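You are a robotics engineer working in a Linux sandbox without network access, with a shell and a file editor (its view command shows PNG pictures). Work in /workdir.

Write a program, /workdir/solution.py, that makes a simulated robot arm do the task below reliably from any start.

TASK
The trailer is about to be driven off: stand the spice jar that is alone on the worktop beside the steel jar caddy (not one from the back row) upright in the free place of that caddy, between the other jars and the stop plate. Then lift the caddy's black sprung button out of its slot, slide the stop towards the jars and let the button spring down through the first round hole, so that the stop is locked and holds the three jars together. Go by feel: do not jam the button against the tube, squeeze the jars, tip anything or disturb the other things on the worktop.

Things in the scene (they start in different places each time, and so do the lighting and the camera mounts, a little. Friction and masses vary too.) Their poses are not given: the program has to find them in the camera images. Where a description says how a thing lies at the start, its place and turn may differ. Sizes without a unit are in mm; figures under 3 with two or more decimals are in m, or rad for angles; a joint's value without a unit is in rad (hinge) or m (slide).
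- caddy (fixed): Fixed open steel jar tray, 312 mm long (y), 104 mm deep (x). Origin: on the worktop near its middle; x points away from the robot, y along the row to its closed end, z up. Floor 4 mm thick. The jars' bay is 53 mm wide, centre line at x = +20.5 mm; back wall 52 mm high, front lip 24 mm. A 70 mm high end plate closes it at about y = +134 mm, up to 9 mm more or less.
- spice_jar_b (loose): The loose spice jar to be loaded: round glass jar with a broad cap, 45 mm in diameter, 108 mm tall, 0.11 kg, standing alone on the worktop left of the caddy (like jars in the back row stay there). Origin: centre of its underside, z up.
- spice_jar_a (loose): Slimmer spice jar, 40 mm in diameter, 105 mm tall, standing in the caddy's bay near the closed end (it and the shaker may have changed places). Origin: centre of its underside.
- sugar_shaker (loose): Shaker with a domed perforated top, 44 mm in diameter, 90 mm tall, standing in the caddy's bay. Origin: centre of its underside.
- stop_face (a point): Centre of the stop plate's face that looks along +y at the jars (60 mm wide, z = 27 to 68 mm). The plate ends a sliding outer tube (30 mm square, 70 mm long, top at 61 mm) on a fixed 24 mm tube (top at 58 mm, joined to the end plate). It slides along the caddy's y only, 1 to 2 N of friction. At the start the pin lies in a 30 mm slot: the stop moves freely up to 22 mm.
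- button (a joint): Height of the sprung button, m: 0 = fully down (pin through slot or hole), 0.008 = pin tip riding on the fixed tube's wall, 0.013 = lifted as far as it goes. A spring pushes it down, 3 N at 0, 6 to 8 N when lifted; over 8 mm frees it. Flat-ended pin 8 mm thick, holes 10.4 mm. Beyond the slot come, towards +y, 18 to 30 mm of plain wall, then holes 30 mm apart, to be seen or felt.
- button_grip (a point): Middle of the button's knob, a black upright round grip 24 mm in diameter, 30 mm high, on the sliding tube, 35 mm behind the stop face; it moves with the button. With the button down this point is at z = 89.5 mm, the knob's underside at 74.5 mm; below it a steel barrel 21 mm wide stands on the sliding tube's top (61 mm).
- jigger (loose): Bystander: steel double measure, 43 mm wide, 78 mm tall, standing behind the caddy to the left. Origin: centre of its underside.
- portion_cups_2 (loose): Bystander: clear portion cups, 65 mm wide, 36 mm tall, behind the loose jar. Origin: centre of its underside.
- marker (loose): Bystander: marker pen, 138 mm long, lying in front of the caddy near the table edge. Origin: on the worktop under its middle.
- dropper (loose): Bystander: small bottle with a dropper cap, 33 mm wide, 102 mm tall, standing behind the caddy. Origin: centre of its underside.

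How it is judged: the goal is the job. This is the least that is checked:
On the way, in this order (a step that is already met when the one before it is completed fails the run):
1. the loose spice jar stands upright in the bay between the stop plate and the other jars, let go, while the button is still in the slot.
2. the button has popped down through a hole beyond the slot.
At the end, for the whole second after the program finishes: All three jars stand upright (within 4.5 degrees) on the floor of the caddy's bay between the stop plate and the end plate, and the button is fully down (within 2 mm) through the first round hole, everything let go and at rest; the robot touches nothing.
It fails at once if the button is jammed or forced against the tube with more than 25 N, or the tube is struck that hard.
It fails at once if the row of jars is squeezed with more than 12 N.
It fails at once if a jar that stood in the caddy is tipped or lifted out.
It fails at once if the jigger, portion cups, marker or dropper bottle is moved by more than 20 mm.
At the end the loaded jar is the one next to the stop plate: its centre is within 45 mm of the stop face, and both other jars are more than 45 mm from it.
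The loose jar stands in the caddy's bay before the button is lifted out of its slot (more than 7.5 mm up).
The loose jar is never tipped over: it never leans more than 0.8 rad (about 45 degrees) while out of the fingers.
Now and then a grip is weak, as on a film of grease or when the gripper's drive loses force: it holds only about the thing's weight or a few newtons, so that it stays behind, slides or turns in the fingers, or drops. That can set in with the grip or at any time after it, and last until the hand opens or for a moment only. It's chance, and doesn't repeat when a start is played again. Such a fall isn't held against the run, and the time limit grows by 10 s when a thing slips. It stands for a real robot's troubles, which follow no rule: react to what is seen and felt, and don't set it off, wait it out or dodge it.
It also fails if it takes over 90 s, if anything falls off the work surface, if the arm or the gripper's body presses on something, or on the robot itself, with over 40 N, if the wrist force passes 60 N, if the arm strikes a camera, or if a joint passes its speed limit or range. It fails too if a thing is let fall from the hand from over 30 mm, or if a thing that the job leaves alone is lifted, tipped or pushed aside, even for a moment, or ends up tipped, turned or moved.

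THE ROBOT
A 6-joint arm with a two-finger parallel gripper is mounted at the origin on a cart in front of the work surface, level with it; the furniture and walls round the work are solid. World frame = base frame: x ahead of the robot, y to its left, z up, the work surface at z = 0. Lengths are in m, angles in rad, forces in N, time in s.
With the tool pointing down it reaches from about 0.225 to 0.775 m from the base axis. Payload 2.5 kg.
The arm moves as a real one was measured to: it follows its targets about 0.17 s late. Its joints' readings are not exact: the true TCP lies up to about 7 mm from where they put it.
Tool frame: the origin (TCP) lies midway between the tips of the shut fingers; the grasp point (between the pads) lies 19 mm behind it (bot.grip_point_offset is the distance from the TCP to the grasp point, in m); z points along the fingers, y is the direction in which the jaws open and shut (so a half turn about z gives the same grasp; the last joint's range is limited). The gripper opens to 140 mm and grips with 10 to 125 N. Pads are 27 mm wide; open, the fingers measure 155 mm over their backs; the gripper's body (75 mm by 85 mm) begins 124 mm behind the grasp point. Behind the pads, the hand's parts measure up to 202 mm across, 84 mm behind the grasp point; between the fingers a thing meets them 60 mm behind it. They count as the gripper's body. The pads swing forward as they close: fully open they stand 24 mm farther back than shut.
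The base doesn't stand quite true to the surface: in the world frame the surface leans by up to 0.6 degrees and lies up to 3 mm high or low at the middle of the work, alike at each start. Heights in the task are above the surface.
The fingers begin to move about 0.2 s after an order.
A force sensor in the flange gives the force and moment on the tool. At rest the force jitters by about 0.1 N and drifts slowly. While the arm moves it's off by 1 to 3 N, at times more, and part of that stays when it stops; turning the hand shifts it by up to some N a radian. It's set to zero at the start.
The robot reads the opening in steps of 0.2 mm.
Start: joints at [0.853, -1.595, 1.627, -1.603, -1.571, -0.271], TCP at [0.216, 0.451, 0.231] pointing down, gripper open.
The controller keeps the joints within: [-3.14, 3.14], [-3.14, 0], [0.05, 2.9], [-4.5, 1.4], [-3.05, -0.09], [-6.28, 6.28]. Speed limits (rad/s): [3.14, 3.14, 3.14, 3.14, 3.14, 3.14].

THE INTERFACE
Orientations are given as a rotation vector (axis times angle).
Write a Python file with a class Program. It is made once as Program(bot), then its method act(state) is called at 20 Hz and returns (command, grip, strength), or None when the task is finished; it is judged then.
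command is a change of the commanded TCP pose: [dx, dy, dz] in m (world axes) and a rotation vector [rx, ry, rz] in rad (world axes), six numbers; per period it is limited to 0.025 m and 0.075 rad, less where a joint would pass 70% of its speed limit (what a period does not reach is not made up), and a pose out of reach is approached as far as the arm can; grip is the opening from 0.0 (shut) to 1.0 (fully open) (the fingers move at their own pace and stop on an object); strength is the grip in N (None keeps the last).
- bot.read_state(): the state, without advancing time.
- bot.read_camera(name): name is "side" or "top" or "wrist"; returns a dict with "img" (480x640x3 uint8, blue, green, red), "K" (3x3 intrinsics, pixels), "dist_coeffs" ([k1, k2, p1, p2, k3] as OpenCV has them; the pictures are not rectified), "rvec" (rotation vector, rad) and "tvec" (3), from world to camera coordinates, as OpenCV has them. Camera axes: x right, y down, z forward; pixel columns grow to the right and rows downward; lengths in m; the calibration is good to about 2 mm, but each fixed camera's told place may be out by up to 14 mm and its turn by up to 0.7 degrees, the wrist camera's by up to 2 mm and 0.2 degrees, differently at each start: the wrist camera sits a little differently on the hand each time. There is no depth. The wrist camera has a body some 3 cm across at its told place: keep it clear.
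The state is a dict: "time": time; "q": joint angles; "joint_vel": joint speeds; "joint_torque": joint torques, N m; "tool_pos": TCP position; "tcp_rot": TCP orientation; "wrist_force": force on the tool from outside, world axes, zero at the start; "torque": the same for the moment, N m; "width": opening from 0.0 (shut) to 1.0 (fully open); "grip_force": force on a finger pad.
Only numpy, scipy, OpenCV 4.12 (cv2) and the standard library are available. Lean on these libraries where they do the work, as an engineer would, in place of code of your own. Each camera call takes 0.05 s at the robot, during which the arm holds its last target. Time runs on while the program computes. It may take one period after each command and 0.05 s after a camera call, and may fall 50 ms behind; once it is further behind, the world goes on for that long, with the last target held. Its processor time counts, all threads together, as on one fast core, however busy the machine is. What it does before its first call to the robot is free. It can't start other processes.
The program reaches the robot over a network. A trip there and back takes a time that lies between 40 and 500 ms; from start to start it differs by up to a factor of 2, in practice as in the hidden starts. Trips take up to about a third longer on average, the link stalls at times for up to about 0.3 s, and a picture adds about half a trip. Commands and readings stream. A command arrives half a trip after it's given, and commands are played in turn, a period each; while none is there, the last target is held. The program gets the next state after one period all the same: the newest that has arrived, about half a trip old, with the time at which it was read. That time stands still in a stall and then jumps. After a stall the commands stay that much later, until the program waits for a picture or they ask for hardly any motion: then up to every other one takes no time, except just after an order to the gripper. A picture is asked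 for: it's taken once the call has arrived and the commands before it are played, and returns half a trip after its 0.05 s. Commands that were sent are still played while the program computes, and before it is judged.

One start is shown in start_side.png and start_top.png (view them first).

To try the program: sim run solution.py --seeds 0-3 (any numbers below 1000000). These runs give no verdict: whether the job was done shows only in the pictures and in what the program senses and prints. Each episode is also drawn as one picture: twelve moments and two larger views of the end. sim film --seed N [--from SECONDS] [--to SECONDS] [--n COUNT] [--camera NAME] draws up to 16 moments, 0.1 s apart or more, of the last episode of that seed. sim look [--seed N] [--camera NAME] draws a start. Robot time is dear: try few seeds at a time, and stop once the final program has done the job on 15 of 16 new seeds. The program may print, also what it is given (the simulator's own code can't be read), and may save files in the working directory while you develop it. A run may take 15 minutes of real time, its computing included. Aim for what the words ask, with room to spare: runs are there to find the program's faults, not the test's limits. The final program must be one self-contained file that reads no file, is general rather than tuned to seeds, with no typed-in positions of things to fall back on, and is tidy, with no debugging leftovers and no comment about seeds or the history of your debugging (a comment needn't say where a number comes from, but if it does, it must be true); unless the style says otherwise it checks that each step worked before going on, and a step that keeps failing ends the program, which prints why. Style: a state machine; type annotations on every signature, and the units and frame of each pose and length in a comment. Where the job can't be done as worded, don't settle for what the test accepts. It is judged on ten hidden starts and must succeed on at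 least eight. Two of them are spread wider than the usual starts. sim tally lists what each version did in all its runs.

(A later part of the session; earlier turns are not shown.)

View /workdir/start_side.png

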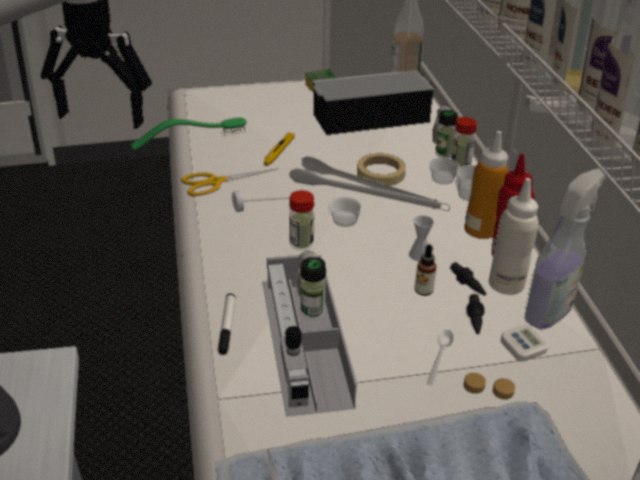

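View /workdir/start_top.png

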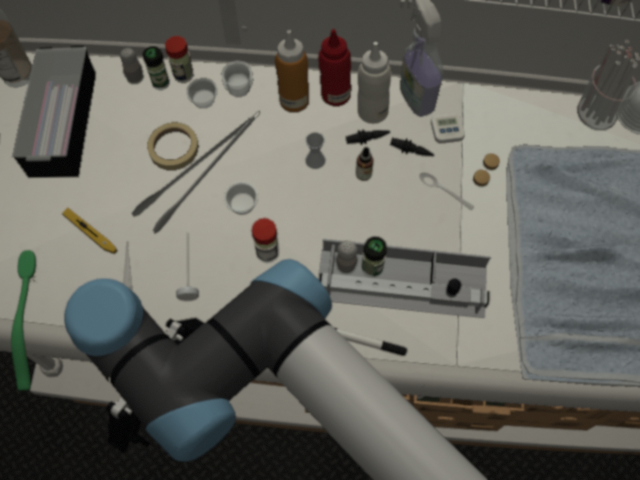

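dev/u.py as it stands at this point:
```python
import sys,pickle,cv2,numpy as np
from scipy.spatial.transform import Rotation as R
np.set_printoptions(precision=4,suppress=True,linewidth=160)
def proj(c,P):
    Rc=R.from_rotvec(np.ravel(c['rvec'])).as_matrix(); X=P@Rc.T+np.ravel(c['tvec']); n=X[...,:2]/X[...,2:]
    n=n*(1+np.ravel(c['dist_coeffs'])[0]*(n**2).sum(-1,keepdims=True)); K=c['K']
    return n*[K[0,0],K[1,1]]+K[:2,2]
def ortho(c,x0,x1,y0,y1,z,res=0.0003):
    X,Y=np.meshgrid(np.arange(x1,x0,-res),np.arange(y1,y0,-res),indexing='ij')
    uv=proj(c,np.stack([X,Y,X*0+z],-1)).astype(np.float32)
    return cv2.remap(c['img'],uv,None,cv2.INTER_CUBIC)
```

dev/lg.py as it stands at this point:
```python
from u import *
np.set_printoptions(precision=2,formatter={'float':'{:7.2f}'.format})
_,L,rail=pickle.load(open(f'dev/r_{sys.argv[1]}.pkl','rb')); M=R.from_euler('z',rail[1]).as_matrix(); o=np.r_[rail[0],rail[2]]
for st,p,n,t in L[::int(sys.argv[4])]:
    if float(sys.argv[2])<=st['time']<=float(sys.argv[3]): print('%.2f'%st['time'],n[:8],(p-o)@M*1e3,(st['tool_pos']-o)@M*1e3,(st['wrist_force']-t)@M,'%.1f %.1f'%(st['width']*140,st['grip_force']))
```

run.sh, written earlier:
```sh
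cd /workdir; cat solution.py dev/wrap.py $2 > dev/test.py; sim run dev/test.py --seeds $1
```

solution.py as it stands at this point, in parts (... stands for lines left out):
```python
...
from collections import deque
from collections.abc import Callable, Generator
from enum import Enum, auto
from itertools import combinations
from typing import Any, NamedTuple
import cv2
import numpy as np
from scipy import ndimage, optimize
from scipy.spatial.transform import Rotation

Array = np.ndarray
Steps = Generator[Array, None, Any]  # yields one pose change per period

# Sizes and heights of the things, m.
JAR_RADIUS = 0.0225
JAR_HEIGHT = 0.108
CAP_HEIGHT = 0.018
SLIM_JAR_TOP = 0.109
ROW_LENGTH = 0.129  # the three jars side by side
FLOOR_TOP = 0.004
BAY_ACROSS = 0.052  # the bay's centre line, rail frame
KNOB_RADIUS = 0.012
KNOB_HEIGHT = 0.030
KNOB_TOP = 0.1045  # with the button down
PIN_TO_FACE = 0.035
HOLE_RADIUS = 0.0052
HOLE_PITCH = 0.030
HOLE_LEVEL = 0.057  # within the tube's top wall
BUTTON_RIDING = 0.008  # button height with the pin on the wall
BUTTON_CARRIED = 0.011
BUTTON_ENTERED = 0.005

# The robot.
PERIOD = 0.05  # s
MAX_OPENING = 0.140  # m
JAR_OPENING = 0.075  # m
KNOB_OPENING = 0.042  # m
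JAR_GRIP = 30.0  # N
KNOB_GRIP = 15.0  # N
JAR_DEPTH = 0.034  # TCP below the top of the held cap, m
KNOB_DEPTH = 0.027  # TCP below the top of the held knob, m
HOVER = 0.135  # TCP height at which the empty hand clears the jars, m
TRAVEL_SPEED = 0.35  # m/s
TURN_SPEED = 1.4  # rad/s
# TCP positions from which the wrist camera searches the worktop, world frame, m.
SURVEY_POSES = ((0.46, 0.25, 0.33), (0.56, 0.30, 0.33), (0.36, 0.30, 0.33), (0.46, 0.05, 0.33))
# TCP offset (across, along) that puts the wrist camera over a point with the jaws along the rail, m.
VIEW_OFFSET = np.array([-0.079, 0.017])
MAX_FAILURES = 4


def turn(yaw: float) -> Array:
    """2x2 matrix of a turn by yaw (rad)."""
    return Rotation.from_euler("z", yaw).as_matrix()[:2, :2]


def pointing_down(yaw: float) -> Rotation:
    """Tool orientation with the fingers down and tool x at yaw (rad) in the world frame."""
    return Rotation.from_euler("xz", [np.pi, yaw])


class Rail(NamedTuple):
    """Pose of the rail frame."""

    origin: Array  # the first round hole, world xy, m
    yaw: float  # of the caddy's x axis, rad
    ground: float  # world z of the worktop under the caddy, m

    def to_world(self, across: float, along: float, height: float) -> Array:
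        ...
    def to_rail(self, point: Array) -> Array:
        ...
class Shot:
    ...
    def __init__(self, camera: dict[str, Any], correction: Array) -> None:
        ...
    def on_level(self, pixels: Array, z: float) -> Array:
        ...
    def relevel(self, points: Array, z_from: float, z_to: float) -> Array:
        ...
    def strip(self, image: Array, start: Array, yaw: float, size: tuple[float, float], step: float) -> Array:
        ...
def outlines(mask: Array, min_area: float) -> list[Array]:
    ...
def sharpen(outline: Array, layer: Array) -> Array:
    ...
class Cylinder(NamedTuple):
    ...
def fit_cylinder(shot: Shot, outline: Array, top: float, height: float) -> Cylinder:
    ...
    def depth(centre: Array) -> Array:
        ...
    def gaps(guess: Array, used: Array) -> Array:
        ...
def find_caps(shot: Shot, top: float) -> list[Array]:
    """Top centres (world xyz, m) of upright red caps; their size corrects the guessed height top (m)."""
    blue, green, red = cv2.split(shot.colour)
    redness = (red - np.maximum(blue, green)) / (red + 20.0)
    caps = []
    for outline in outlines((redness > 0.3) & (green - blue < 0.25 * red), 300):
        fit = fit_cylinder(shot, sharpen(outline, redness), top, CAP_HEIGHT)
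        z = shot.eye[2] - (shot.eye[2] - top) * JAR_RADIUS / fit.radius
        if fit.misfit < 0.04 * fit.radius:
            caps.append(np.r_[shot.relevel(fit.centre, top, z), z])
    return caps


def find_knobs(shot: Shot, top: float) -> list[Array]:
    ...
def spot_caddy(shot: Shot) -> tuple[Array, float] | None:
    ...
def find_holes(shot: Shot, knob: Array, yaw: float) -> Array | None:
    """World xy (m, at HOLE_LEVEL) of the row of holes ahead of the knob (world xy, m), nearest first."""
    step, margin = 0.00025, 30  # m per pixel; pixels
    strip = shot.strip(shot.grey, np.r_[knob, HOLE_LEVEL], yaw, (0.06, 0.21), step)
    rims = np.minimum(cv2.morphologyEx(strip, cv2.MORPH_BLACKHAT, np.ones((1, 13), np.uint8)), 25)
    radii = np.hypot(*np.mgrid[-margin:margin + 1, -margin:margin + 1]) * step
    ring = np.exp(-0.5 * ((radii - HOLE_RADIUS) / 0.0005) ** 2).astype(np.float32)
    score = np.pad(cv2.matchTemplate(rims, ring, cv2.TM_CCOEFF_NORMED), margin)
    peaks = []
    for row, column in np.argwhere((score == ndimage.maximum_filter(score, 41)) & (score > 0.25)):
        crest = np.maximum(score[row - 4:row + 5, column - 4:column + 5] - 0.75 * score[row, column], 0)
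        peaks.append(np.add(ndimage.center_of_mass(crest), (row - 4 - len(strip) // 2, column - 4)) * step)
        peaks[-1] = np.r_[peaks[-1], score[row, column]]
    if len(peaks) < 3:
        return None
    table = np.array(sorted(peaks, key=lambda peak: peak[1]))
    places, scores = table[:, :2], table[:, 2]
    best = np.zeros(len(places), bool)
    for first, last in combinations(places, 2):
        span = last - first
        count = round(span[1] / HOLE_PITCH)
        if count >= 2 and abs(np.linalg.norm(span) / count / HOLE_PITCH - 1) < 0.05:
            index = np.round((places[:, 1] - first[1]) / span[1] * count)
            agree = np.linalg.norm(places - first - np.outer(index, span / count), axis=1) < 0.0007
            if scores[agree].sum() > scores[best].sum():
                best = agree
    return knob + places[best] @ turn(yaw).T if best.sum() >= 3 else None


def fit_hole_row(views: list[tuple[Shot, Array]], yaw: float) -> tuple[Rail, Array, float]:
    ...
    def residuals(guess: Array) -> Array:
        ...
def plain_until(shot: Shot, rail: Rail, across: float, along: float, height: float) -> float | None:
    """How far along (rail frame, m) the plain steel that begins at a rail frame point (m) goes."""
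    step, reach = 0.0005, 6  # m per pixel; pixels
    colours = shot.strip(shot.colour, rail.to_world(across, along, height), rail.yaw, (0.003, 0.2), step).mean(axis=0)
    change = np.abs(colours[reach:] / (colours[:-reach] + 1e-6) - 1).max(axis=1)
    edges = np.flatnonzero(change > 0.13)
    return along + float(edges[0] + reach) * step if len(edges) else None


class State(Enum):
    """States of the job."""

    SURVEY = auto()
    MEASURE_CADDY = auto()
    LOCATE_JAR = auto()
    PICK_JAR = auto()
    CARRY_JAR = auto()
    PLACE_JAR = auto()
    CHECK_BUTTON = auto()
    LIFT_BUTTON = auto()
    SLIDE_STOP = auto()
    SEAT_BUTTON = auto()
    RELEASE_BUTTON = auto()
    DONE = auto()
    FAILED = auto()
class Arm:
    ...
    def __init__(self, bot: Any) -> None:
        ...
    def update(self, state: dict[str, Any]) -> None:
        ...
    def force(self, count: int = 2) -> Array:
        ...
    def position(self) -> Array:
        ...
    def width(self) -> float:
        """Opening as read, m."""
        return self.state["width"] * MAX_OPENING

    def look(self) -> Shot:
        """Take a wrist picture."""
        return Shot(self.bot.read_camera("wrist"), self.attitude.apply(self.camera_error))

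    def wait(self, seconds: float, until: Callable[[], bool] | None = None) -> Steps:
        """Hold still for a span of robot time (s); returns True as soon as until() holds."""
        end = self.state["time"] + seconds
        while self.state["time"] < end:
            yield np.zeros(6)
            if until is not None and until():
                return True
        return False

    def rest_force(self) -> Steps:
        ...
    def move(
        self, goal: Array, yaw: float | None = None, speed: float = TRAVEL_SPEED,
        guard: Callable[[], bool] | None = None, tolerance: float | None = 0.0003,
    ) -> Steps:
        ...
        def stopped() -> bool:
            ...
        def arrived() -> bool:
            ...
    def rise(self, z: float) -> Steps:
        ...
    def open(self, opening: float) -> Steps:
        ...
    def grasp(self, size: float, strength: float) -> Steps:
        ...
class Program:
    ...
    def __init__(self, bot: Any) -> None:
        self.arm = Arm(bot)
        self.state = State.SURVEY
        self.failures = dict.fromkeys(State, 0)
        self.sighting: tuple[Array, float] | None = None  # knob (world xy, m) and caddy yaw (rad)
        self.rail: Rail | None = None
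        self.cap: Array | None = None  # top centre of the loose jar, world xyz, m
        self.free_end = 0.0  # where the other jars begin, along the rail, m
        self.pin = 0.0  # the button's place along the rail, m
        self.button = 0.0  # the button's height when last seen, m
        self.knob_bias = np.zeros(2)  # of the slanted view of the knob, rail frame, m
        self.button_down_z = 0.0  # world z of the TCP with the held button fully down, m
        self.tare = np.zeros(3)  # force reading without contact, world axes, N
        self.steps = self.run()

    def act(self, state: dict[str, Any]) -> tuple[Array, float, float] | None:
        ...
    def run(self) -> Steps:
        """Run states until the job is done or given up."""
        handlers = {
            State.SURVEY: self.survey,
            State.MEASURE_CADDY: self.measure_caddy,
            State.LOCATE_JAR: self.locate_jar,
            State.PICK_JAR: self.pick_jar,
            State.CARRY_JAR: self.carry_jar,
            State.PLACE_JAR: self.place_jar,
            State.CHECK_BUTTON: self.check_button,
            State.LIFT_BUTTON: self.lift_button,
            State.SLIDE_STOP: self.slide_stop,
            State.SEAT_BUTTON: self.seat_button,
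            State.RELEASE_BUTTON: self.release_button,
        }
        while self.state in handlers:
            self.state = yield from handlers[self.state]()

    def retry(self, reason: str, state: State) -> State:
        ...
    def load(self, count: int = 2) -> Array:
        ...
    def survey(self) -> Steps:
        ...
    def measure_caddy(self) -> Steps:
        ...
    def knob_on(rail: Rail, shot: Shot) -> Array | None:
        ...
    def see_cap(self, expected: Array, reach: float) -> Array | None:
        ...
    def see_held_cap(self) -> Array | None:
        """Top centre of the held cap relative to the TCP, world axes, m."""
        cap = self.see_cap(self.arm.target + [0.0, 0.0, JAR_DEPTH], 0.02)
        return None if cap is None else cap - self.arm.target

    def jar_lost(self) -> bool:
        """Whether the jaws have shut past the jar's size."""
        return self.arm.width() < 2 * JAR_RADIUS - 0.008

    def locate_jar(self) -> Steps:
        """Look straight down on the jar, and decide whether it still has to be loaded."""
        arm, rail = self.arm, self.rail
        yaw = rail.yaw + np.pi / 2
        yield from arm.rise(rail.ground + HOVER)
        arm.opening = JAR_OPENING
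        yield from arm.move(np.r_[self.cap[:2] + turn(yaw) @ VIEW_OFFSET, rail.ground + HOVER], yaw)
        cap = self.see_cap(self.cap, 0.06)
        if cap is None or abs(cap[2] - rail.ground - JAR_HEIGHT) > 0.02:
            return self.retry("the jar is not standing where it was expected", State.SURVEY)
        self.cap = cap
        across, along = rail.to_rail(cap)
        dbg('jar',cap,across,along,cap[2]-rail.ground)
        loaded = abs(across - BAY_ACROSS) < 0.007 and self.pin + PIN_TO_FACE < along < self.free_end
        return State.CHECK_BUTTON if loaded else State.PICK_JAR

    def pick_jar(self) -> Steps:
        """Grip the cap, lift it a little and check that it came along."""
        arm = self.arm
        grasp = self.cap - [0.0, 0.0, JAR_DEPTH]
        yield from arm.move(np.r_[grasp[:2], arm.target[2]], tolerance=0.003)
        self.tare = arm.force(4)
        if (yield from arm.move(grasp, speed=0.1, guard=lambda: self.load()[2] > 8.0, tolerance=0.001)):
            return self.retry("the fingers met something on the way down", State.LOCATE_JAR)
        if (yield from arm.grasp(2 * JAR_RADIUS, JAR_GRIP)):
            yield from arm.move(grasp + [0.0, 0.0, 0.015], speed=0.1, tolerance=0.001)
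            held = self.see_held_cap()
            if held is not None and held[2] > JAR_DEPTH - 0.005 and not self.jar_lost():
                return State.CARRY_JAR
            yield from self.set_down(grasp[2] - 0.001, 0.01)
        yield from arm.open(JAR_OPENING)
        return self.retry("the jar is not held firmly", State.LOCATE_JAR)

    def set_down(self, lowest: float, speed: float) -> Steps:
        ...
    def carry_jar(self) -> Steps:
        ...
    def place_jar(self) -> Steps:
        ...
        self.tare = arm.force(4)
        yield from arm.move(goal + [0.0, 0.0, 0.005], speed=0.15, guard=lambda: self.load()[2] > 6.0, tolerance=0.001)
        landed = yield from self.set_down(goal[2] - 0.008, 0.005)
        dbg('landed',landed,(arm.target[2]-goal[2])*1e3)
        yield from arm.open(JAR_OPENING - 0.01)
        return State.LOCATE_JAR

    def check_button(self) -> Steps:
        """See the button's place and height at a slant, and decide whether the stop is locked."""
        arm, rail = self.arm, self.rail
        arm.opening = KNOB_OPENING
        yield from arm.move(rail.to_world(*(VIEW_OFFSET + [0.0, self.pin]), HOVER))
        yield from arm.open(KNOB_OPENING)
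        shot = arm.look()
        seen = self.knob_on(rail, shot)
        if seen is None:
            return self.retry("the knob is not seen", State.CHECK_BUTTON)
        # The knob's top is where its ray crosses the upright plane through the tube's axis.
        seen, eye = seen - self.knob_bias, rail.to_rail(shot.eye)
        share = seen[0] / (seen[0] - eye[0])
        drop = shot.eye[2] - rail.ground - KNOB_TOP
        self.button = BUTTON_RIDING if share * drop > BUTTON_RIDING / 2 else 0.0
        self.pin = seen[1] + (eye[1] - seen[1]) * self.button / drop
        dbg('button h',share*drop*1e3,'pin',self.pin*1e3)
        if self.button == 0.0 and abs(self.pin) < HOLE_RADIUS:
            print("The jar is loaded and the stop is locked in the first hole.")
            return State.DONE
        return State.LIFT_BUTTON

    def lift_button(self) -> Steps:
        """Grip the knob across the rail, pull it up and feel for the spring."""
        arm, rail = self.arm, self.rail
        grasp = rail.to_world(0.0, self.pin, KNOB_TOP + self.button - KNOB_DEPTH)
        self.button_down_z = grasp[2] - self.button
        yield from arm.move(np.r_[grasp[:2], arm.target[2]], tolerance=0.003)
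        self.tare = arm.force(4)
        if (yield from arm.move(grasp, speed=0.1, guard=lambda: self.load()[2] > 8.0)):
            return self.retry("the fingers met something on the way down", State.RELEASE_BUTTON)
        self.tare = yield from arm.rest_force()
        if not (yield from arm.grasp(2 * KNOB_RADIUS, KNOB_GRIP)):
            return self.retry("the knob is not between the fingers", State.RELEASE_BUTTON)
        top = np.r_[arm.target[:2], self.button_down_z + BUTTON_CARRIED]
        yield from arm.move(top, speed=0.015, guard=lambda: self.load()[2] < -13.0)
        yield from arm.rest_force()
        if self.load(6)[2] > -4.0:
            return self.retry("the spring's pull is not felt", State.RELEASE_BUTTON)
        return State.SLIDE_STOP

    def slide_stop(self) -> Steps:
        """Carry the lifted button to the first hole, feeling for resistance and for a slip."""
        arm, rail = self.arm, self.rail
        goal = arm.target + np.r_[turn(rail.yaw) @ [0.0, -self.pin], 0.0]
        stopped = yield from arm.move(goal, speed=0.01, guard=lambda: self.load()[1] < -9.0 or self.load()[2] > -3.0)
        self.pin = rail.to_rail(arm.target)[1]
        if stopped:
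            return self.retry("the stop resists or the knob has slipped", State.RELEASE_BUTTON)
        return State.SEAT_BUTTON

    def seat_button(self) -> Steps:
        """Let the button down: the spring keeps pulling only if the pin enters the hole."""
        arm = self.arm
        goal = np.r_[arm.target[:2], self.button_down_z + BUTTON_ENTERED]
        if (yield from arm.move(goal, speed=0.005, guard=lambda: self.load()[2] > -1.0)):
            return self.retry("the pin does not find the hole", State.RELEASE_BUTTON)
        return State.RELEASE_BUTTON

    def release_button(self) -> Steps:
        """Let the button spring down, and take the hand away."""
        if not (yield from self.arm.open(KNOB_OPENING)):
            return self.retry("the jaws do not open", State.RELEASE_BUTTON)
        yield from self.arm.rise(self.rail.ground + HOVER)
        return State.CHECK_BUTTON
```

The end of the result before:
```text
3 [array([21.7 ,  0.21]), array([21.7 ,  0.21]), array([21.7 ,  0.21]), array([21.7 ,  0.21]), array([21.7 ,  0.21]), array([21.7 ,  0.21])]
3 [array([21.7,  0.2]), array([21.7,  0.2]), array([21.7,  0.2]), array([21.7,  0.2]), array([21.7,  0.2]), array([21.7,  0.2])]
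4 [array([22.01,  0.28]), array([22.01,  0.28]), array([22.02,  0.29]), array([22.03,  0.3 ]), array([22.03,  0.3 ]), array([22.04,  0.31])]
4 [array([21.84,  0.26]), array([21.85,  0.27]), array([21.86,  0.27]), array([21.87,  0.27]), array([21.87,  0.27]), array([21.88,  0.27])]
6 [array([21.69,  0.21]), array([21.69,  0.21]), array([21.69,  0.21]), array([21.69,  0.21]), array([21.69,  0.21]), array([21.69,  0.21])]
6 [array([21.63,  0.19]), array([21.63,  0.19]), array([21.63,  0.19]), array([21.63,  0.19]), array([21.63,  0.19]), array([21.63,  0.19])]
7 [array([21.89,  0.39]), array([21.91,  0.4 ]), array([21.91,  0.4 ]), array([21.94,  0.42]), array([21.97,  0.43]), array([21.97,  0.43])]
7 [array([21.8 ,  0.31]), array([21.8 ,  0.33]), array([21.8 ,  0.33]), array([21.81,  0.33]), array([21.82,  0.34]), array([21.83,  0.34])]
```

```bash
cd /workdir; cat > dev/ed.py <<'E'
s=open('solution.py').read()
def rep(a,b):
    global s
    assert s.count(a)==1,(s.count(a),a); s=s.replace(a,b)
def between(a,b,new):
    global s
    i=s.index(a); j=s.index(b,i) if b else len(s); s=s[:i]+new+s[j:]
def save(): open('solution.py','w').write(s)
E
cat dev/ed.py - > dev/e1.py <<'E'
rep("CAP_HEIGHT = 0.018","CAP_RADIUS = 0.0217\nCAP_HEIGHT = 0.015")
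rep("JAR_OPENING = 0.075","JAR_OPENING = 0.066")
rep("JAR_GRIP = 30.0  # N\nKNOB_GRIP = 15.0  # N","JAR_GRIP = 20.0  # N\nKNOB_GRIP = 15.0  # N")
rep("TURN_SPEED = 1.4  # rad/s\n","""TURN_SPEED = 1.4  # rad/s
FEEL_SPEED = 0.01  # m/s
# How far the target may run ahead of the arm when feeling, m. With the arm's stiffness this
# bounds the force of a contact, however late it is reported.
LEAD_DOWN = 0.001
LEAD_ALONG = 0.0024
HOLE_SEARCH = (0.0, 0.0014, -0.0014, 0.0028)  # places to try the pin, along the rail, m
""")
rep("((0.46, 0.25, 0.33), (0.56, 0.30, 0.33), (0.36, 0.30, 0.33), (0.46, 0.05, 0.33))","((0.45, 0.27, 0.40), (0.54, 0.33, 0.33), (0.35, 0.36, 0.33), (0.44, 0.10, 0.28))")
rep("""    redness = (red - np.maximum(blue, green)) / (red + 20.0)
""","""    redness = red - np.maximum(blue, green)
""")
rep("(redness > 0.3) &","(redness > 0.3 * red + 6) &")
rep("* JAR_RADIUS / fit.radius","* CAP_RADIUS / fit.radius")
rep("""        peaks.append(np.add(ndimage.center_of_mass(crest), (row - 4 - len(strip) // 2, column - 4)) * step)
        peaks[-1] = np.r_[peaks[-1], score[row, column]]
""","""        place = np.add(ndimage.center_of_mass(crest), (row - 4 - len(strip) // 2, column - 4)) * step
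        peaks.append(np.r_[place, score[row, column]])
""")
between("    def move(","    def rise(",'''    def advance(self, shift: Array, twist: Array | None = None) -> Array:
        """Shift (m) and twist (rotation vector, rad) the target in world axes; returns the command."""
        twist = np.zeros(3) if twist is None else twist
        self.target = self.target + shift
        self.attitude = Rotation.from_rotvec(twist) * self.attitude
        return np.r_[shift, twist]

    def move(
        self, goal: Array, yaw: float | None = None, speed: float = TRAVEL_SPEED,
        guard: Callable[[], bool] = never, tolerance: float | None = 0.0003,
    ) -> Steps:
        """Go straight to goal (world xyz, m) and yaw (rad) at up to speed (m/s).

        Waits until the TCP is within tolerance (m), if one is given. Returns True if the guard
        stopped the move; the target is then taken back to where the arm was at that moment.
        """
        shift = goal - self.target
        twist = np.zeros(3) if yaw is None else (pointing_down(yaw) * self.attitude.inv()).as_rotvec()
        duration = max(np.linalg.norm(shift) / speed, np.linalg.norm(twist) / TURN_SPEED, PERIOD)
        ramp = np.hanning(4 + round(6 * speed / TRAVEL_SPEED))[1:-1]
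        profile = np.convolve(np.ones(int(np.ceil(duration / PERIOD))), ramp)

        def arrived() -> bool:
            near = np.linalg.norm(self.position() - self.target) < tolerance
            return near and np.abs(self.state["joint_vel"]).max() < 40 * tolerance

        for share in profile / profile.sum():
            if guard():
                break
            yield self.advance(share * shift, share * twist)
        if tolerance is not None and not guard():
            yield from self.wait(1.5, lambda: arrived() or guard())
        if not guard():
            return False
        yield from self.move(self.position(), speed=2 * speed)
        return True

    def feel(self, shift: Array, lead: float, guard: Callable[[], bool]) -> Steps:
        """Creep by shift (world axes, m) with the target at most lead (m) ahead of the arm.

        Returns True if the guard or an obstacle stopped it; the lead is then taken back.
        """
        length = float(np.linalg.norm(shift))
        direction = shift / max(length, 1e-9)
        start, sent, last_sent = self.position(), 0.0, self.state["time"]
        while True:
            done = float((self.position() - start) @ direction)
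            idle = self.state["time"] - last_sent
            if guard() or idle > 2.0:
                yield self.advance((done - sent) * direction)
                return True
            if length - sent < 1e-6 and (length - done < 0.0003 or idle > 0.9):
                return False
            step = np.clip(min(done + lead, length) - sent, 0.0, FEEL_SPEED * PERIOD)
            if step > 1e-5:
                last_sent = self.state["time"]
            sent += step
            yield self.advance(step * direction)

''')
rep("until: Callable[[], bool] | None = None","until: Callable[[], bool] = never")
rep("if until is not None and until():","if until():")
rep('class Rail(NamedTuple):','''def never() -> bool:
    """A condition that does not come true."""
    return False


class Rail(NamedTuple):''')
between("        if (yield from arm.grasp(2 * JAR_RADIUS","    def check_button",'''        if (yield from arm.grasp(2 * CAP_RADIUS, JAR_GRIP)):
            yield from arm.move(grasp + [0.0, 0.0, 0.012], speed=0.1, tolerance=0.001)
            held = self.see_held_cap()
            if held is not None and held[2] > JAR_DEPTH - 0.004:
                return State.CARRY_JAR
            if held is not None:
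                yield from self.set_down(held)
        yield from arm.open(JAR_OPENING)
        return self.retry("the jar is not held firmly", State.LOCATE_JAR)

    def set_down(self, held: Array) -> Steps:
        """Sink until the jar, its cap at held (from the TCP, world axes, m), is felt to stand."""
        arm = self.arm
        self.tare = arm.force(3)
        depth = max(arm.target[2] + held[2] - self.cap[2], 0.0) + 0.005
        yield from arm.feel(np.array([0.0, 0.0, -depth]), LEAD_DOWN, lambda: self.load()[2] > 2.5)
        dbg('landed',(arm.target[2]+held[2]-self.cap[2])*1e3)

    def carry_jar(self) -> Steps:
        """Take the jar over the other jars to above the free place."""
        arm, rail = self.arm, self.rail
        middle = (self.pin + PIN_TO_FACE + self.free_end) / 2
        along = max(middle, self.free_end - JAR_RADIUS - 0.009)
        self.cap = rail.to_world(BAY_ACROSS, along, FLOOR_TOP + JAR_HEIGHT)
        z = rail.ground + SLIM_JAR_TOP + 0.03 + JAR_HEIGHT - JAR_DEPTH
        yield from arm.rise(z)
        yield from arm.move(np.r_[self.cap[:2], z], tolerance=0.002)
        return State.PLACE_JAR

    def place_jar(self) -> Steps:
        """Lower the jar in stages, watching it in the hand, until the floor is felt; then let go."""
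        arm = self.arm
        for clearance in (JAR_DEPTH + 0.005, 0.003):
            held = self.see_held_cap()
            if held is None:
                yield from arm.open(JAR_OPENING)
                return self.retry("the jar has slipped out of the hand", State.LOCATE_JAR)
            goal = self.cap - held + [0.0, 0.0, clearance]
            yield from arm.move(np.r_[goal[:2], arm.target[2]], speed=0.05, tolerance=None)
            self.tare = arm.force(3)
            speed = min(2.0 * abs(arm.target[2] - goal[2]) + 0.01, 0.2)
            if (yield from arm.move(goal, speed=speed, guard=lambda: self.load()[2] > 6.0, tolerance=0.001)):
                held = self.see_held_cap()
                if held is not None and arm.target[2] + held[2] > self.cap[2] + 0.008:
                    return self.retry("the jar met something above the floor", State.CARRY_JAR)
                break
        else:
            yield from self.set_down(held)
        yield from arm.open(JAR_OPENING)
        return State.LOCATE_JAR

''')
between('        cap = self.see_cap(self.arm.target + [0.0','    def locate_jar','''        if self.arm.width() < CAP_RADIUS:
            return None
        cap = self.see_cap(self.arm.target + [0.0, 0.0, JAR_DEPTH], 0.02)
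        return None if cap is None else cap - self.arm.target

''')
rep("guard=lambda: self.load()[2] < -13.0)","guard=lambda: self.load()[2] < -14.0, tolerance=0.0015)")
between("    def slide_stop","    def release_button",'''    def slide_to(self, along: float) -> Steps:
        """Carry the lifted button to a place along the rail (m); returns whether it got there."""
        arm, rail = self.arm, self.rail
        shift = np.r_[turn(rail.yaw) @ [0.0, along - rail.to_rail(arm.target)[1]], 0.0]
        before = self.load(4)

        def resists_or_slips() -> bool:
            change = self.load() - before
            return abs(change[1]) > 7.0 or change[2] > 3.0

        stopped = yield from arm.feel(shift, LEAD_ALONG, resists_or_slips)
        self.pin = rail.to_rail(arm.target)[1]
        dbg('slid',stopped,self.pin*1e3,before,self.load(4))
        return not stopped

    def slide_stop(self) -> Steps:
        """Slide the stop until the pin is over the first hole."""
        if not (yield from self.slide_to(0.0)):
            return self.retry("the stop resists or the knob has slipped", State.RELEASE_BUTTON)
        return State.SEAT_BUTTON

    def seat_button(self) -> Steps:
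        """Feel for the hole: as the button sinks, the spring keeps pulling only if the pin enters."""
        arm = self.arm
        sink = np.array([0.0, 0.0, BUTTON_ENTERED - BUTTON_CARRIED])
        carried = arm.target[2]
        for along in HOLE_SEARCH:
            if not (yield from self.slide_to(along)):
                break
            unloaded = self.load(4)[2] + 5.5
            if not (yield from arm.feel(sink, LEAD_DOWN, lambda: self.load()[2] > unloaded)):
                dbg('seated',self.load(4))
                return State.RELEASE_BUTTON
            yield from arm.move(np.r_[arm.target[:2], carried], speed=0.015, tolerance=0.0015)
            yield from arm.wait(0.3)
        return self.retry("the pin does not find the hole", State.RELEASE_BUTTON)

''')
rep("        self.button_down_z = grasp[2] - self.button\n","")
rep("np.r_[arm.target[:2], self.button_down_z + BUTTON_CARRIED]","grasp + [0.0, 0.0, BUTTON_CARRIED - self.button]")
rep("        self.button_down_z = 0.0  # world z of the TCP with the held button fully down, m\n","")
rep("        yield from arm.rest_force()\n        if self.load(6)","        yield from arm.wait(0.3)\n        if self.load(4)")
save()
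E
python3 dev/e1.py; bash dev/run.sh 3-6
```

```text
seed 3: ran (41.16 s)
  peaks (forces smoothed over 0.04 s; joint_speed as a share of its limit): {'wrist_N': 15.74, 'joint_speed': 0.43}
  printed:
      [6.1] caddy Rail(origin=array([0.426, 0.065]), yaw=0.04065350914964854, ground=0.0006829770609172672) cam [ 0.048 -0.56 ] misfit 0.1226 n [5, 5] knobs [ -0.59  -50.269  -1.623 -48.014] pin,free,end [-50.269  77.231 169.231] coarse yaw 0.0471
      [8.4] caps [array([-0.765, -1.717,  4.315])]
      [8.4] jar [0.558 0.428 0.112] 0.1464 0.3571 0.1116
      [12.0] caps [array([0.371, 1.011, 0.724])]
      [14.7] caps [array([0.419, 1.196, 1.062])]
      [16.2] caps [array([0.366, 1.127, 1.449])]
      [18.2] landed 0.1182
      [20.3] caps [array([-0.275, -1.198, -0.316])]
      [20.3] jar [0.476 0.112 0.112] 0.0517 0.0445 0.1117
      [21.8] button h -0.2738 pin -50.4305
      [34.7] slid False 0.0 [-1.073 -0.954 -7.644] [ 0.598 -1.709 -7.299]
      [34.7] slid False 0.0 [ 0.598 -1.709 -7.299] [ 0.598 -1.709 -7.299]
      [37.3] seated [ 0.257 -1.136 -4.953]
      [39.5] button h 1.2367 pin -0.1167
    The jar is loaded and the stop is locked in the first hole.
    SURVEY 0.0 | MEASURE_CADDY 1.6 | LOCATE_JAR 6.1 | PICK_JAR 8.4 | CARRY_JAR 12.0 | PLACE_JAR 14.7 | LOCATE_JAR 18.6 | CHECK_BUTTON 20.3 | LIFT_BUTTON 21.8 | SLIDE_STOP 26.6 | SEAT_BUTTON 34.7 | RELEASE_BUTTON 37.3 | CHECK_BUTTON 38.3 | DONE 39.5   log 85474
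seed 4: ran (36.73 s)
  peaks (forces smoothed over 0.04 s; joint_speed as a share of its limit): {'wrist_N': 15.88, 'joint_speed': 0.43}
  printed:
      [6.0] caddy Rail(origin=array([0.438, 0.128]), yaw=-0.17964338340921893, ground=-0.0009665678922256233) cam [-0.416 -0.334] misfit 0.3557 n [5, 5] knobs [ -0.405 -36.476  -1.447 -34.449] pin,free,end [-36.476  78.024 170.024] coarse yaw -0.1507
      [7.7] caps [array([-0.903, -0.326,  1.61 ])]
      [7.7] jar [0.558 0.374 0.11 ] 0.0739 0.2626 0.1106
      [11.3] caps [array([ 0.259,  0.666, -0.12 ])]
      [13.6] caps [array([0.426, 1.063, 0.286])]
      [15.0] caps [array([0.249, 0.742, 0.52 ])]
      [16.9] landed -0.5733
      [19.0] caps [array([ 0.039, -0.991,  0.153])]
      [19.0] jar [0.498 0.164 0.111] 0.0522 0.0456 0.1122
      [20.4] button h -0.3123 pin -36.4115
      [30.8] slid False 0.0 [-0.286 -0.182 -7.511] [-0.215 -1.591 -7.282]
      [30.8] slid False 0.0 [-0.215 -1.591 -7.282] [-0.215 -1.591 -7.282]
      [33.0] seated [-0.865 -1.65  -5.   ]
      [35.1] button h 0.4296 pin -0.4647
    The jar is loaded and the stop is locked in the first hole.
    SURVEY 0.0 | MEASURE_CADDY 1.6 | LOCATE_JAR 6.0 | PICK_JAR 7.7 | CARRY_JAR 11.3 | PLACE_JAR 13.6 | LOCATE_JAR 17.4 | CHECK_BUTTON 19.0 | LIFT_BUTTON 20.4 | SLIDE_STOP 25.2 | SEAT_BUTTON 30.8 | RELEASE_BUTTON 33.0 | CHECK_BUTTON 33.8 | DONE 35.1   log 15972
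seed 5: ran (40.4 s)
  peaks (forces smoothed over 0.04 s; joint_speed as a share of its limit): {'wrist_N': 9.47, 'joint_speed': 0.43}
  printed:
      [6.0] caddy Rail(origin=array([0.591, 0.143]), yaw=-0.09225184102234919, ground=0.001646849811744009) cam [-1.529  0.401] misfit 0.1406 n [5, 5] knobs [ -0.572 -39.29   -1.725 -37.228] pin,free,end [-39.29  78.21 169.71] coarse yaw -0.0963
      [7.9] caps [array([-2.684,  0.46 ,  0.952])]
      [7.9] jar [0.495 0.317 0.109] -0.1119 0.1643 0.1073
      [11.8] caps [array([0.253, 1.168, 0.584])]
      [14.1] caps [array([0.086, 1.248, 0.723])]
      [15.7] caps [array([0.226, 1.174, 0.94 ])]
      [17.9] landed 0.2796
      [20.0] caps [array([-0.18 , -0.624,  0.18 ])]
      [20.0] jar [0.647 0.184 0.114] 0.0519 0.0461 0.1122
      [21.6] button h -0.2599 pin -39.3472
      [33.7] slid False -0.0 [-0.726  0.028 -7.333] [-1.311 -1.926 -7.225]
      [33.7] slid False -0.0 [-1.311 -1.926 -7.225] [-1.311 -1.926 -7.225]
      [36.4] seated [-1.529 -1.303 -4.794]
      [38.7] button h 0.1834 pin -0.5366
    The jar is loaded and the stop is locked in the first hole.
    SURVEY 0.0 | MEASURE_CADDY 1.6 | LOCATE_JAR 6.0 | PICK_JAR 7.9 | CARRY_JAR 11.8 | PLACE_JAR 14.1 | LOCATE_JAR 18.4 | CHECK_BUTTON 20.0 | LIFT_BUTTON 21.6 | SLIDE_STOP 26.7 | SEAT_BUTTON 33.7 | RELEASE_BUTTON 36.4 | CHECK_BUTTON 37.2 | DONE 38.7   log 77065
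seed 6: ran (39.23 s)
  peaks (forces smoothed over 0.04 s; joint_speed as a share of its limit): {'wrist_N': 9.51, 'joint_speed': 0.43}
  printed:
      [6.0] caddy Rail(origin=array([0.601, 0.146]), yaw=-0.05035138574710858, ground=0.0038891554410061834) cam [0.273 0.13 ] misfit 0.3887 n [5, 5] knobs [ -0.58  -38.073  -1.714 -35.847] pin,free,end [-38.073  74.927 169.927] coarse yaw -0.074
      [8.3] caps [array([0.569, 0.209, 3.73 ])]
      [8.3] jar [0.402 0.456 0.112] -0.2145 0.2995 0.1078
      [12.0] caps [array([0.307, 1.212, 1.041])]
      [14.9] caps [array([0.218, 1.244, 1.1  ])]
      [16.4] caps [array([0.249, 1.195, 1.381])]
      [18.3] landed 0.7148
      [20.4] caps [array([-0.16 , -0.456, -0.029])]
      [20.4] jar [0.655 0.186 0.116] 0.0519 0.043 0.112
      [21.9] button h -0.298 pin -38.1306
      [33.1] slid False 0.0 [-2.229 -0.099 -7.256] [-1.886 -1.402 -7.096]
      [33.1] slid False 0.0 [-1.886 -1.402 -7.096] [-1.886 -1.402 -7.096]
      [35.5] seated [-2.175 -0.911 -5.097]
      [37.6] button h 0.4517 pin -0.4929
    The jar is loaded and the stop is locked in the first hole.
    SURVEY 0.0 | MEASURE_CADDY 1.8 | LOCATE_JAR 6.0 | PICK_JAR 8.3 | CARRY_JAR 12.0 | PLACE_JAR 14.9 | LOCATE_JAR 18.8 | CHECK_BUTTON 20.4 | LIFT_BUTTON 21.9 | SLIDE_STOP 26.8 | SEAT_BUTTON 33.1 | RELEASE_BUTTON 35.5 | CHECK_BUTTON 36.5 | DONE 37.6   log 3914
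seed 3 drawn, picture: /workdir/pics/film_8_3.png
seed 4 drawn, picture: /workdir/pics/film_8_4.png
seed 5 drawn, picture: /workdir/pics/film_8_5.png
seed 6 drawn, picture: /workdir/pics/film_8_6.png
4 run
```

```bash
cd /workdir; cat > dev/pk.py <<'E'
from u import *
np.set_printoptions(precision=1)
for f in sys.argv[1:]:
    _,L,rail=pickle.load(open(f'dev/r_{f}.pkl','rb')); M=R.from_euler('z',rail[1]).as_matrix(); d={}
    for st,p,n,t in L:
        F=(st['wrist_force']-t)@M
        if n not in d or np.linalg.norm(F)>np.linalg.norm(d[n][1]): d[n]=(round(st['time'],1),F)
    print(f,*[f'{n[:5]} {v[0]} {v[1]}' for n,v in d.items() if np.linalg.norm(v[1])>5])
E
python3 dev/pk.py 85474 15972 77065 3914; python3 dev/lg.py 15972 22.8 25.3 2
```

View /workdir/pics/film_8_6.png

```text
85474 PLACE 18.3 [-2.1  0.6 18.6] LIFT_ 24.9 [-6.3  0.7  8.5] SLIDE 27.3 [-1.  -1.7 -7.8] SEAT_ 35.0 [ 0.4 -1.7 -7.4] RELEA 37.5 [ 0.5 -1.9 -5. ]
15972 MEASU 3.0 [-1.   5.5  0.4] PLACE 17.1 [-2.7 -0.3 17.8] LIFT_ 24.9 [-0.8 -0.1 -7.7] SLIDE 30.4 [-0.1 -1.5 -7.8] SEAT_ 30.8 [-0.2 -1.6 -7.4] RELEA 33.1 [-0.6 -1.7 -5. ]
77065 PLACE 18.0 [-1.7  0.1 10.4] LIFT_ 26.4 [-0.7  0.2 -7.7] SLIDE 29.5 [-1.2 -1.3 -7.6] SEAT_ 33.7 [-1.5 -2.  -7.3] RELEA 36.7 [-1.8 -1.3 -4.8]
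3914 SURVE 1.2 [ 4.6 -3.4  1.4] PICK_ 11.1 [-2.3  0.6  6.9] PLACE 18.5 [-2.1  0.4 12. ] LIFT_ 25.0 [-8.5 -0.5  7.5] SLIDE 28.7 [-2.2 -1.5 -7.8] SEAT_ 33.2 [-1.8 -1.4 -7.6] RELEA 35.8 [-2.  -1.2 -5.2]
22.81 LIFT_BUT [   0.00  -36.41   77.50] [  -0.01  -36.41   77.55] [  -0.79   -0.38    0.20] 42.1 0.0
22.90 LIFT_BUT [   0.00  -36.41   77.50] [  -0.01  -36.41   77.51] [  -0.57   -0.00    0.24] 42.1 0.0
23.01 LIFT_BUT [   0.00  -36.41   77.50] [   0.01  -36.41   77.51] [  -0.52   -0.25    0.23] 42.1 0.0
23.10 LIFT_BUT [   0.00  -36.41   77.50] [  -0.00  -36.41   77.50] [   0.04    0.07   -0.08] 42.1 0.0
23.21 LIFT_BUT [   0.00  -36.41   77.50] [   0.01  -36.41   77.50] [  -0.11    0.06    0.11] 42.1 0.0
23.30 LIFT_BUT [   0.00  -36.41   77.50] [   0.00  -36.40   77.50] [  -0.05   -0.02   -0.02] 42.1 0.0
23.41 LIFT_BUT [   0.00  -36.41   77.50] [   0.01  -36.41   77.50] [  -0.02   -0.11   -0.06] 36.1 0.0
23.51 LIFT_BUT [   0.00  -36.41   77.50] [  -0.17  -36.40   77.59] [  -4.61   -0.43    5.57] 22.9 18.8
23.61 LIFT_BUT [   0.00  -36.41   77.50] [  -0.20  -36.40   77.60] [  -4.33   -0.49    5.42] 22.9 18.8
23.71 LIFT_BUT [   0.00  -36.41   77.50] [  -0.18  -36.40   77.61] [  -4.43   -0.62    5.36] 22.9 18.8
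23.81 LIFT_BUT [   0.00  -36.41   77.87] [  -0.18  -36.40   77.62] [  -4.51   -0.51    5.25] 22.9 18.8
23.91 LIFT_BUT [   0.00  -36.41   79.33] [  -0.18  -36.41   77.60] [  -4.24   -0.45    5.50] 22.9 18.8
24.01 LIFT_BUT [   0.00  -36.41   80.80] [  -0.20  -36.40   77.62] [  -4.04   -0.20    4.33] 22.9 18.7
24.11 LIFT_BUT [   0.00  -36.41   82.27] [  -0.36  -36.40   77.88] [  -0.86    0.18   -3.79] 22.9 18.1
24.21 LIFT_BUT [   0.00  -36.41   83.73] [  -0.37  -36.41   78.87] [  -1.14   -0.17   -3.93] 22.9 18.1
24.30 LIFT_BUT [   0.00  -36.41   85.20] [  -0.37  -36.42   80.08] [  -1.13    0.16   -4.43] 22.9 18.1
24.41 LIFT_BUT [   0.00  -36.41   86.67] [  -0.39  -36.43   81.60] [  -0.98    0.09   -4.84] 22.9 18.1
24.49 LIFT_BUT [   0.00  -36.41   88.13] [  -0.41  -36.43   82.79] [  -1.03   -0.03   -5.86] 22.9 18.0
24.61 LIFT_BUT [   0.00  -36.41   88.50] [  -0.44  -36.45   84.45] [  -0.77    0.25   -6.20] 22.9 18.0
24.71 LIFT_BUT [   0.00  -36.41   88.50] [  -0.46  -36.45   85.89] [  -1.06    0.29   -6.50] 22.9 18.0
24.80 LIFT_BUT [   0.00  -36.41   88.50] [  -0.46  -36.46   87.07] [  -0.55    0.04   -6.76] 22.9 17.9
24.91 LIFT_BUT [   0.00  -36.41   88.50] [  -0.49  -36.46   87.72] [  -0.85   -0.40   -7.41] 22.9 17.9
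25.01 LIFT_BUT [   0.00  -36.41   88.50] [  -0.44  -36.46   87.94] [  -0.48   -0.14   -7.38] 22.9 17.9
25.11 LIFT_BUT [   0.00  -36.41   88.50] [  -0.43  -36.47   88.01] [  -0.15   -0.39   -7.39] 22.9 17.9
25.21 SLIDE_ST [  -0.00  -35.41   88.50] [  -0.45  -36.47   88.02] [  -0.25    0.02   -7.35] 22.9 17.9
```

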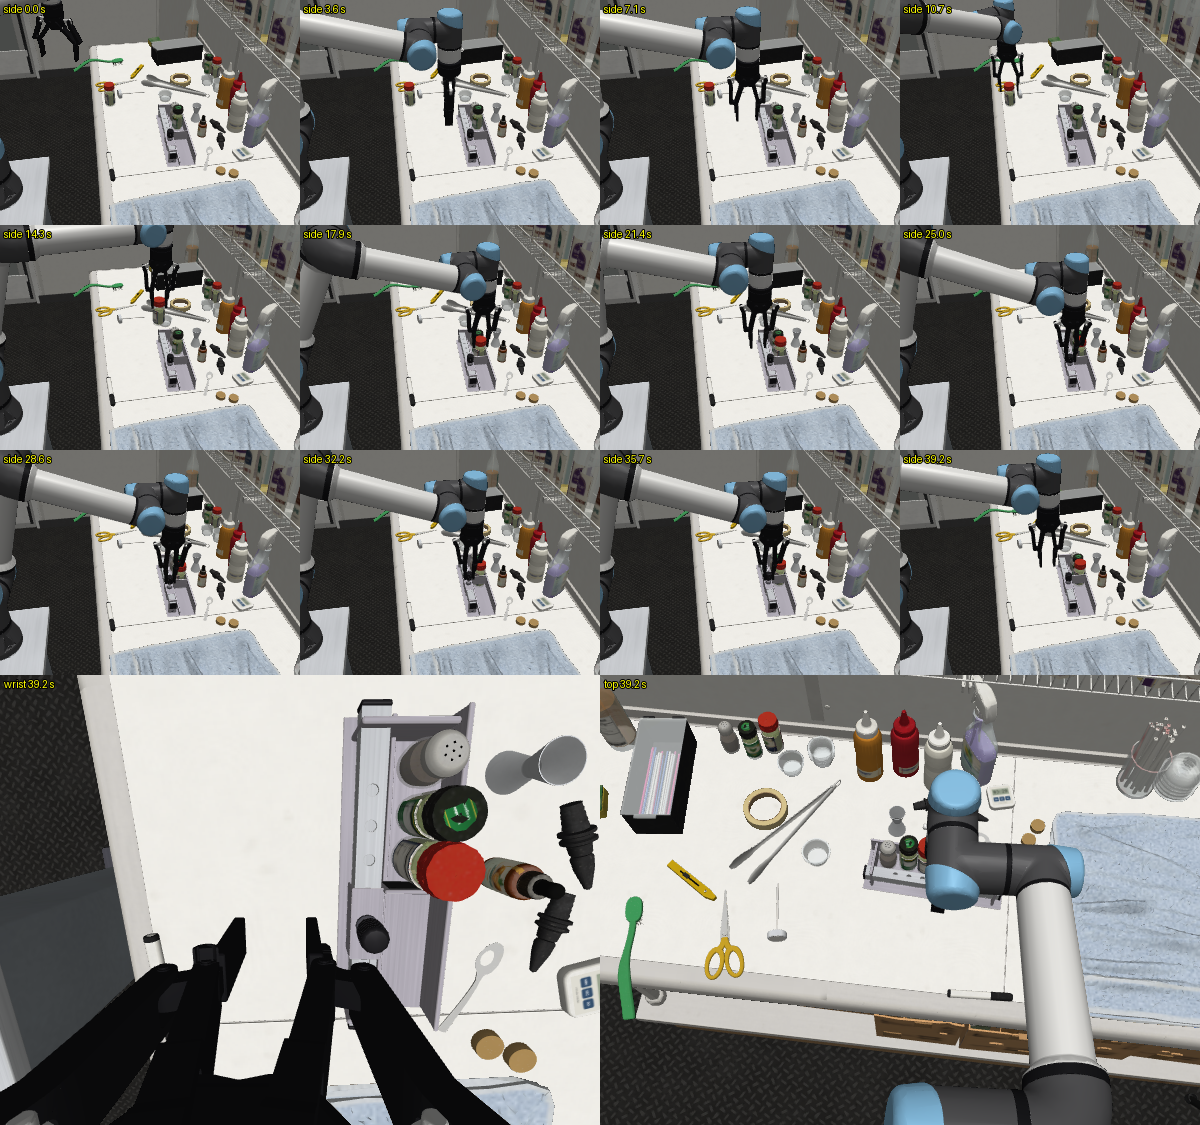

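```bash
cd /workdir; cat dev/ed.py - > dev/e2.py <<'E'
rep("LEAD_DOWN = 0.001\n","LEAD_DOWN = 0.0007\n")
rep("LEAD_ALONG = 0.0024","LEAD_ALONG = 0.0022")
rep("BUTTON_ENTERED = 0.005","BUTTON_ENTERED = 0.006")
rep("KNOB_OPENING = 0.042  # m","RELEASE_OPENING = 0.055  # m\nKNOB_OPENING = 0.042  # m")
rep("""            yield from self.set_down(held)
        yield from arm.open(JAR_OPENING)
        return State.LOCATE_JAR
""","""            yield from self.set_down(held)
        return State.RELEASE_JAR

    def release_jar(self) -> Steps:
        \"\"\"Open the jaws just enough to leave the jar standing.\"\"\"
        if not (yield from self.arm.open(RELEASE_OPENING)):
            return self.retry("the jaws do not open", State.RELEASE_JAR)
        return State.LOCATE_JAR
""")
rep("until the floor is felt; then let go.","until the floor is felt.")
rep("    PLACE_JAR = auto()\n","    PLACE_JAR = auto()\n    RELEASE_JAR = auto()\n")
rep("            State.PLACE_JAR: self.place_jar,\n","            State.PLACE_JAR: self.place_jar,\n            State.RELEASE_JAR: self.release_jar,\n")
rep("""                yield from arm.open(JAR_OPENING)
                return self.retry("the jar has""","""                yield from arm.open(RELEASE_OPENING)
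                return self.retry("the jar has""")
rep("""        arm.opening = JAR_OPENING
        yield from arm.move(np.r_[self.cap""","""        yield from arm.move(np.r_[self.cap""")
rep("""        grasp = self.cap - [0.0, 0.0, JAR_DEPTH]
""","""        grasp = self.cap - [0.0, 0.0, JAR_DEPTH]
        arm.opening = JAR_OPENING
""")
between("        self.cap = cap\n","    def pick_jar",'''        placed, self.cap = self.in_free_place(self.cap), cap
        dbg('jar',cap,rail.to_rail(cap)*1e3,cap[2]-rail.ground)
        if self.in_free_place(cap):
            return State.CHECK_BUTTON
        return self.retry("the jar does not stand in the free place", State.PICK_JAR) if placed else State.PICK_JAR

''')
rep("    def locate_jar(",'''    def in_free_place(self, cap: Array) -> bool:
        """Whether a jar with its top at cap (world xyz, m) stands between the stop and the other jars."""
        across, along = self.rail.to_rail(cap)
        on_floor = abs(cap[2] - self.rail.ground - FLOOR_TOP - JAR_HEIGHT) < 0.008
        in_gap = self.pin + PIN_TO_FACE + JAR_RADIUS - 0.004 < along < self.free_end - JAR_RADIUS / 2
        return on_floor and in_gap and abs(across - BAY_ACROSS) < 0.007

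    def locate_jar(''')
between("        if self.button == 0.0 and abs","    def lift_button",'''        if self.button > 0.0 or abs(self.pin) > HOLE_RADIUS:
            if self.released:
                return self.retry("the button has not gone down through the hole", State.LIFT_BUTTON)
            return State.LIFT_BUTTON
        dbg('endcap',[(rail.to_rail(c)*1e3,c[2]-rail.ground) for c in find_caps(shot, self.cap[2])])
        if not any(self.in_free_place(cap) for cap in find_caps(shot, self.cap[2])):
            return self.retry("the stop is locked, but the jar is not seen upright at it", State.CHECK_BUTTON)
        print("The jar is loaded and the stop is locked in the first hole.")
        return State.DONE

'''.replace("self.released","self.seated"))
rep("        self.knob_bias = np.zeros(2)","        self.seated = False  # whether the pin was felt to enter the hole\n        self.knob_bias = np.zeros(2)")
rep("                dbg('seated',self.load(4))\n","                dbg('seated',self.load(4))\n                self.seated = True\n")
rep("        grasp = rail.to_world(0.0, self.pin,","        self.seated = False\n        grasp = rail.to_world(0.0, self.pin,")
save()
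E
python3 dev/e2.py
cat > dev/f1.py <<'E'
_Q=Program
class Program(_Q):
    # jar left behind once; knob let go over the plain wall once; hole estimate 2 mm short
    def slide_to(s,a): return (yield from super().slide_to(a-0.002))
    def act(s,st):
        r=super().act(st)
        if r is None: return r
        if s.state==State.PICK_JAR and s.failures[s.state]==0: return r[0],max(r[1],0.046/.14),r[2]
        if s.state==State.SLIDE_STOP and s.failures[s.state]==0 and s.rail.to_rail(s.arm.target)[1]>-0.018: return r[0],0.026/.14,r[2]
        return r
E
bash dev/run.sh 1 dev/f1.py
```

```text
seed 1: ran (54.68 s)
  peaks (forces smoothed over 0.04 s; joint_speed as a share of its limit): {'wrist_N': 10.69, 'joint_speed': 0.43}
  printed:
      [5.9] caddy Rail(origin=array([0.447, 0.113]), yaw=0.20263304787820563, ground=0.0006017550986090458) cam [ 1.301 -1.565] misfit 0.0658 n [5, 4] knobs [ -0.629 -35.229  -1.63  -33.08 ] pin,free,end [-35.229  77.771 169.271] coarse yaw 0.2395
      [7.8] caps [array([ 1.02 , -0.919,  2.17 ])]
      [7.8] jar [0.373 0.428 0.11 ] [ -8.283 323.289] 0.1096
      [11.4] caps [array([ -0.168,   1.262, -10.832])]
      [13.4] landed 1.4755
    PICK_JAR: the jar is not held firmly; trying again
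      [15.4] caps [array([ 0.056, -0.074,  0.147])]
      [15.4] jar [0.374 0.428 0.11 ] [ -8.243 323.206] 0.1097
      [19.0] caps [array([-0.097,  1.162,  0.036])]
      [21.5] caps [array([-0.215,  1.479,  0.251])]
      [22.9] caps [array([-0.122,  1.184,  0.559])]
      [25.0] landed 0.2428
      [27.0] caps [array([-0.102, -0.702,  0.176])]
      [27.0] jar [0.488 0.168 0.113] [51.759 45.603] 0.1122
      [28.5] button h 0.0139 pin -35.3234
      [36.3] slid True -17.5912 [-1.32  -1.109 -7.467] [-0.457 -0.905 -3.569]
    SLIDE_STOP: the stop resists or the knob has slipped; trying again
      [38.4] button h 7.9261 pin -17.7007
      [45.5] slid False -2.0 [-0.79  -0.866 -7.417] [-0.063 -1.671 -7.308]
      [45.5] slid False -2.0 [-0.063 -1.671 -7.308] [-0.063 -1.671 -7.308]
      [48.2] slid False -0.6 [-0.372 -1.789 -7.275] [-0.268 -1.917 -7.313]
      [51.0] seated [-0.376 -1.656 -5.177]
      [53.1] button h 1.3819 pin -0.857
      [53.1] endcap [(array([51.765, 57.119]), np.float64(0.11362203636796323))]
    The jar is loaded and the stop is locked in the first hole.
    SURVEY 0.0 | MEASURE_CADDY 1.6 | LOCATE_JAR 5.9 | PICK_JAR 7.8 | LOCATE_JAR 13.9 | PICK_JAR 15.4 | CARRY_JAR 19.0 | PLACE_JAR 21.5 | RELEASE_JAR 25.0 | LOCATE_JAR 25.4 | CHECK_BUTTON 27.0 | LIFT_BUTTON 28.5 | SLIDE_STOP 33.3 | RELEASE_BUTTON 36.3 | CHECK_BUTTON 37.2 | LIFT_BUTTON 38.4 | SLIDE_STOP 42.6 | SEAT_BUTTON 45.5 | RELEASE_BUTTON 51.0 | CHECK_BUTTON 51.9 | DONE 53.1   log 21655
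seed 1 drawn, picture: /workdir/pics/film_9_1.png
1 run
```

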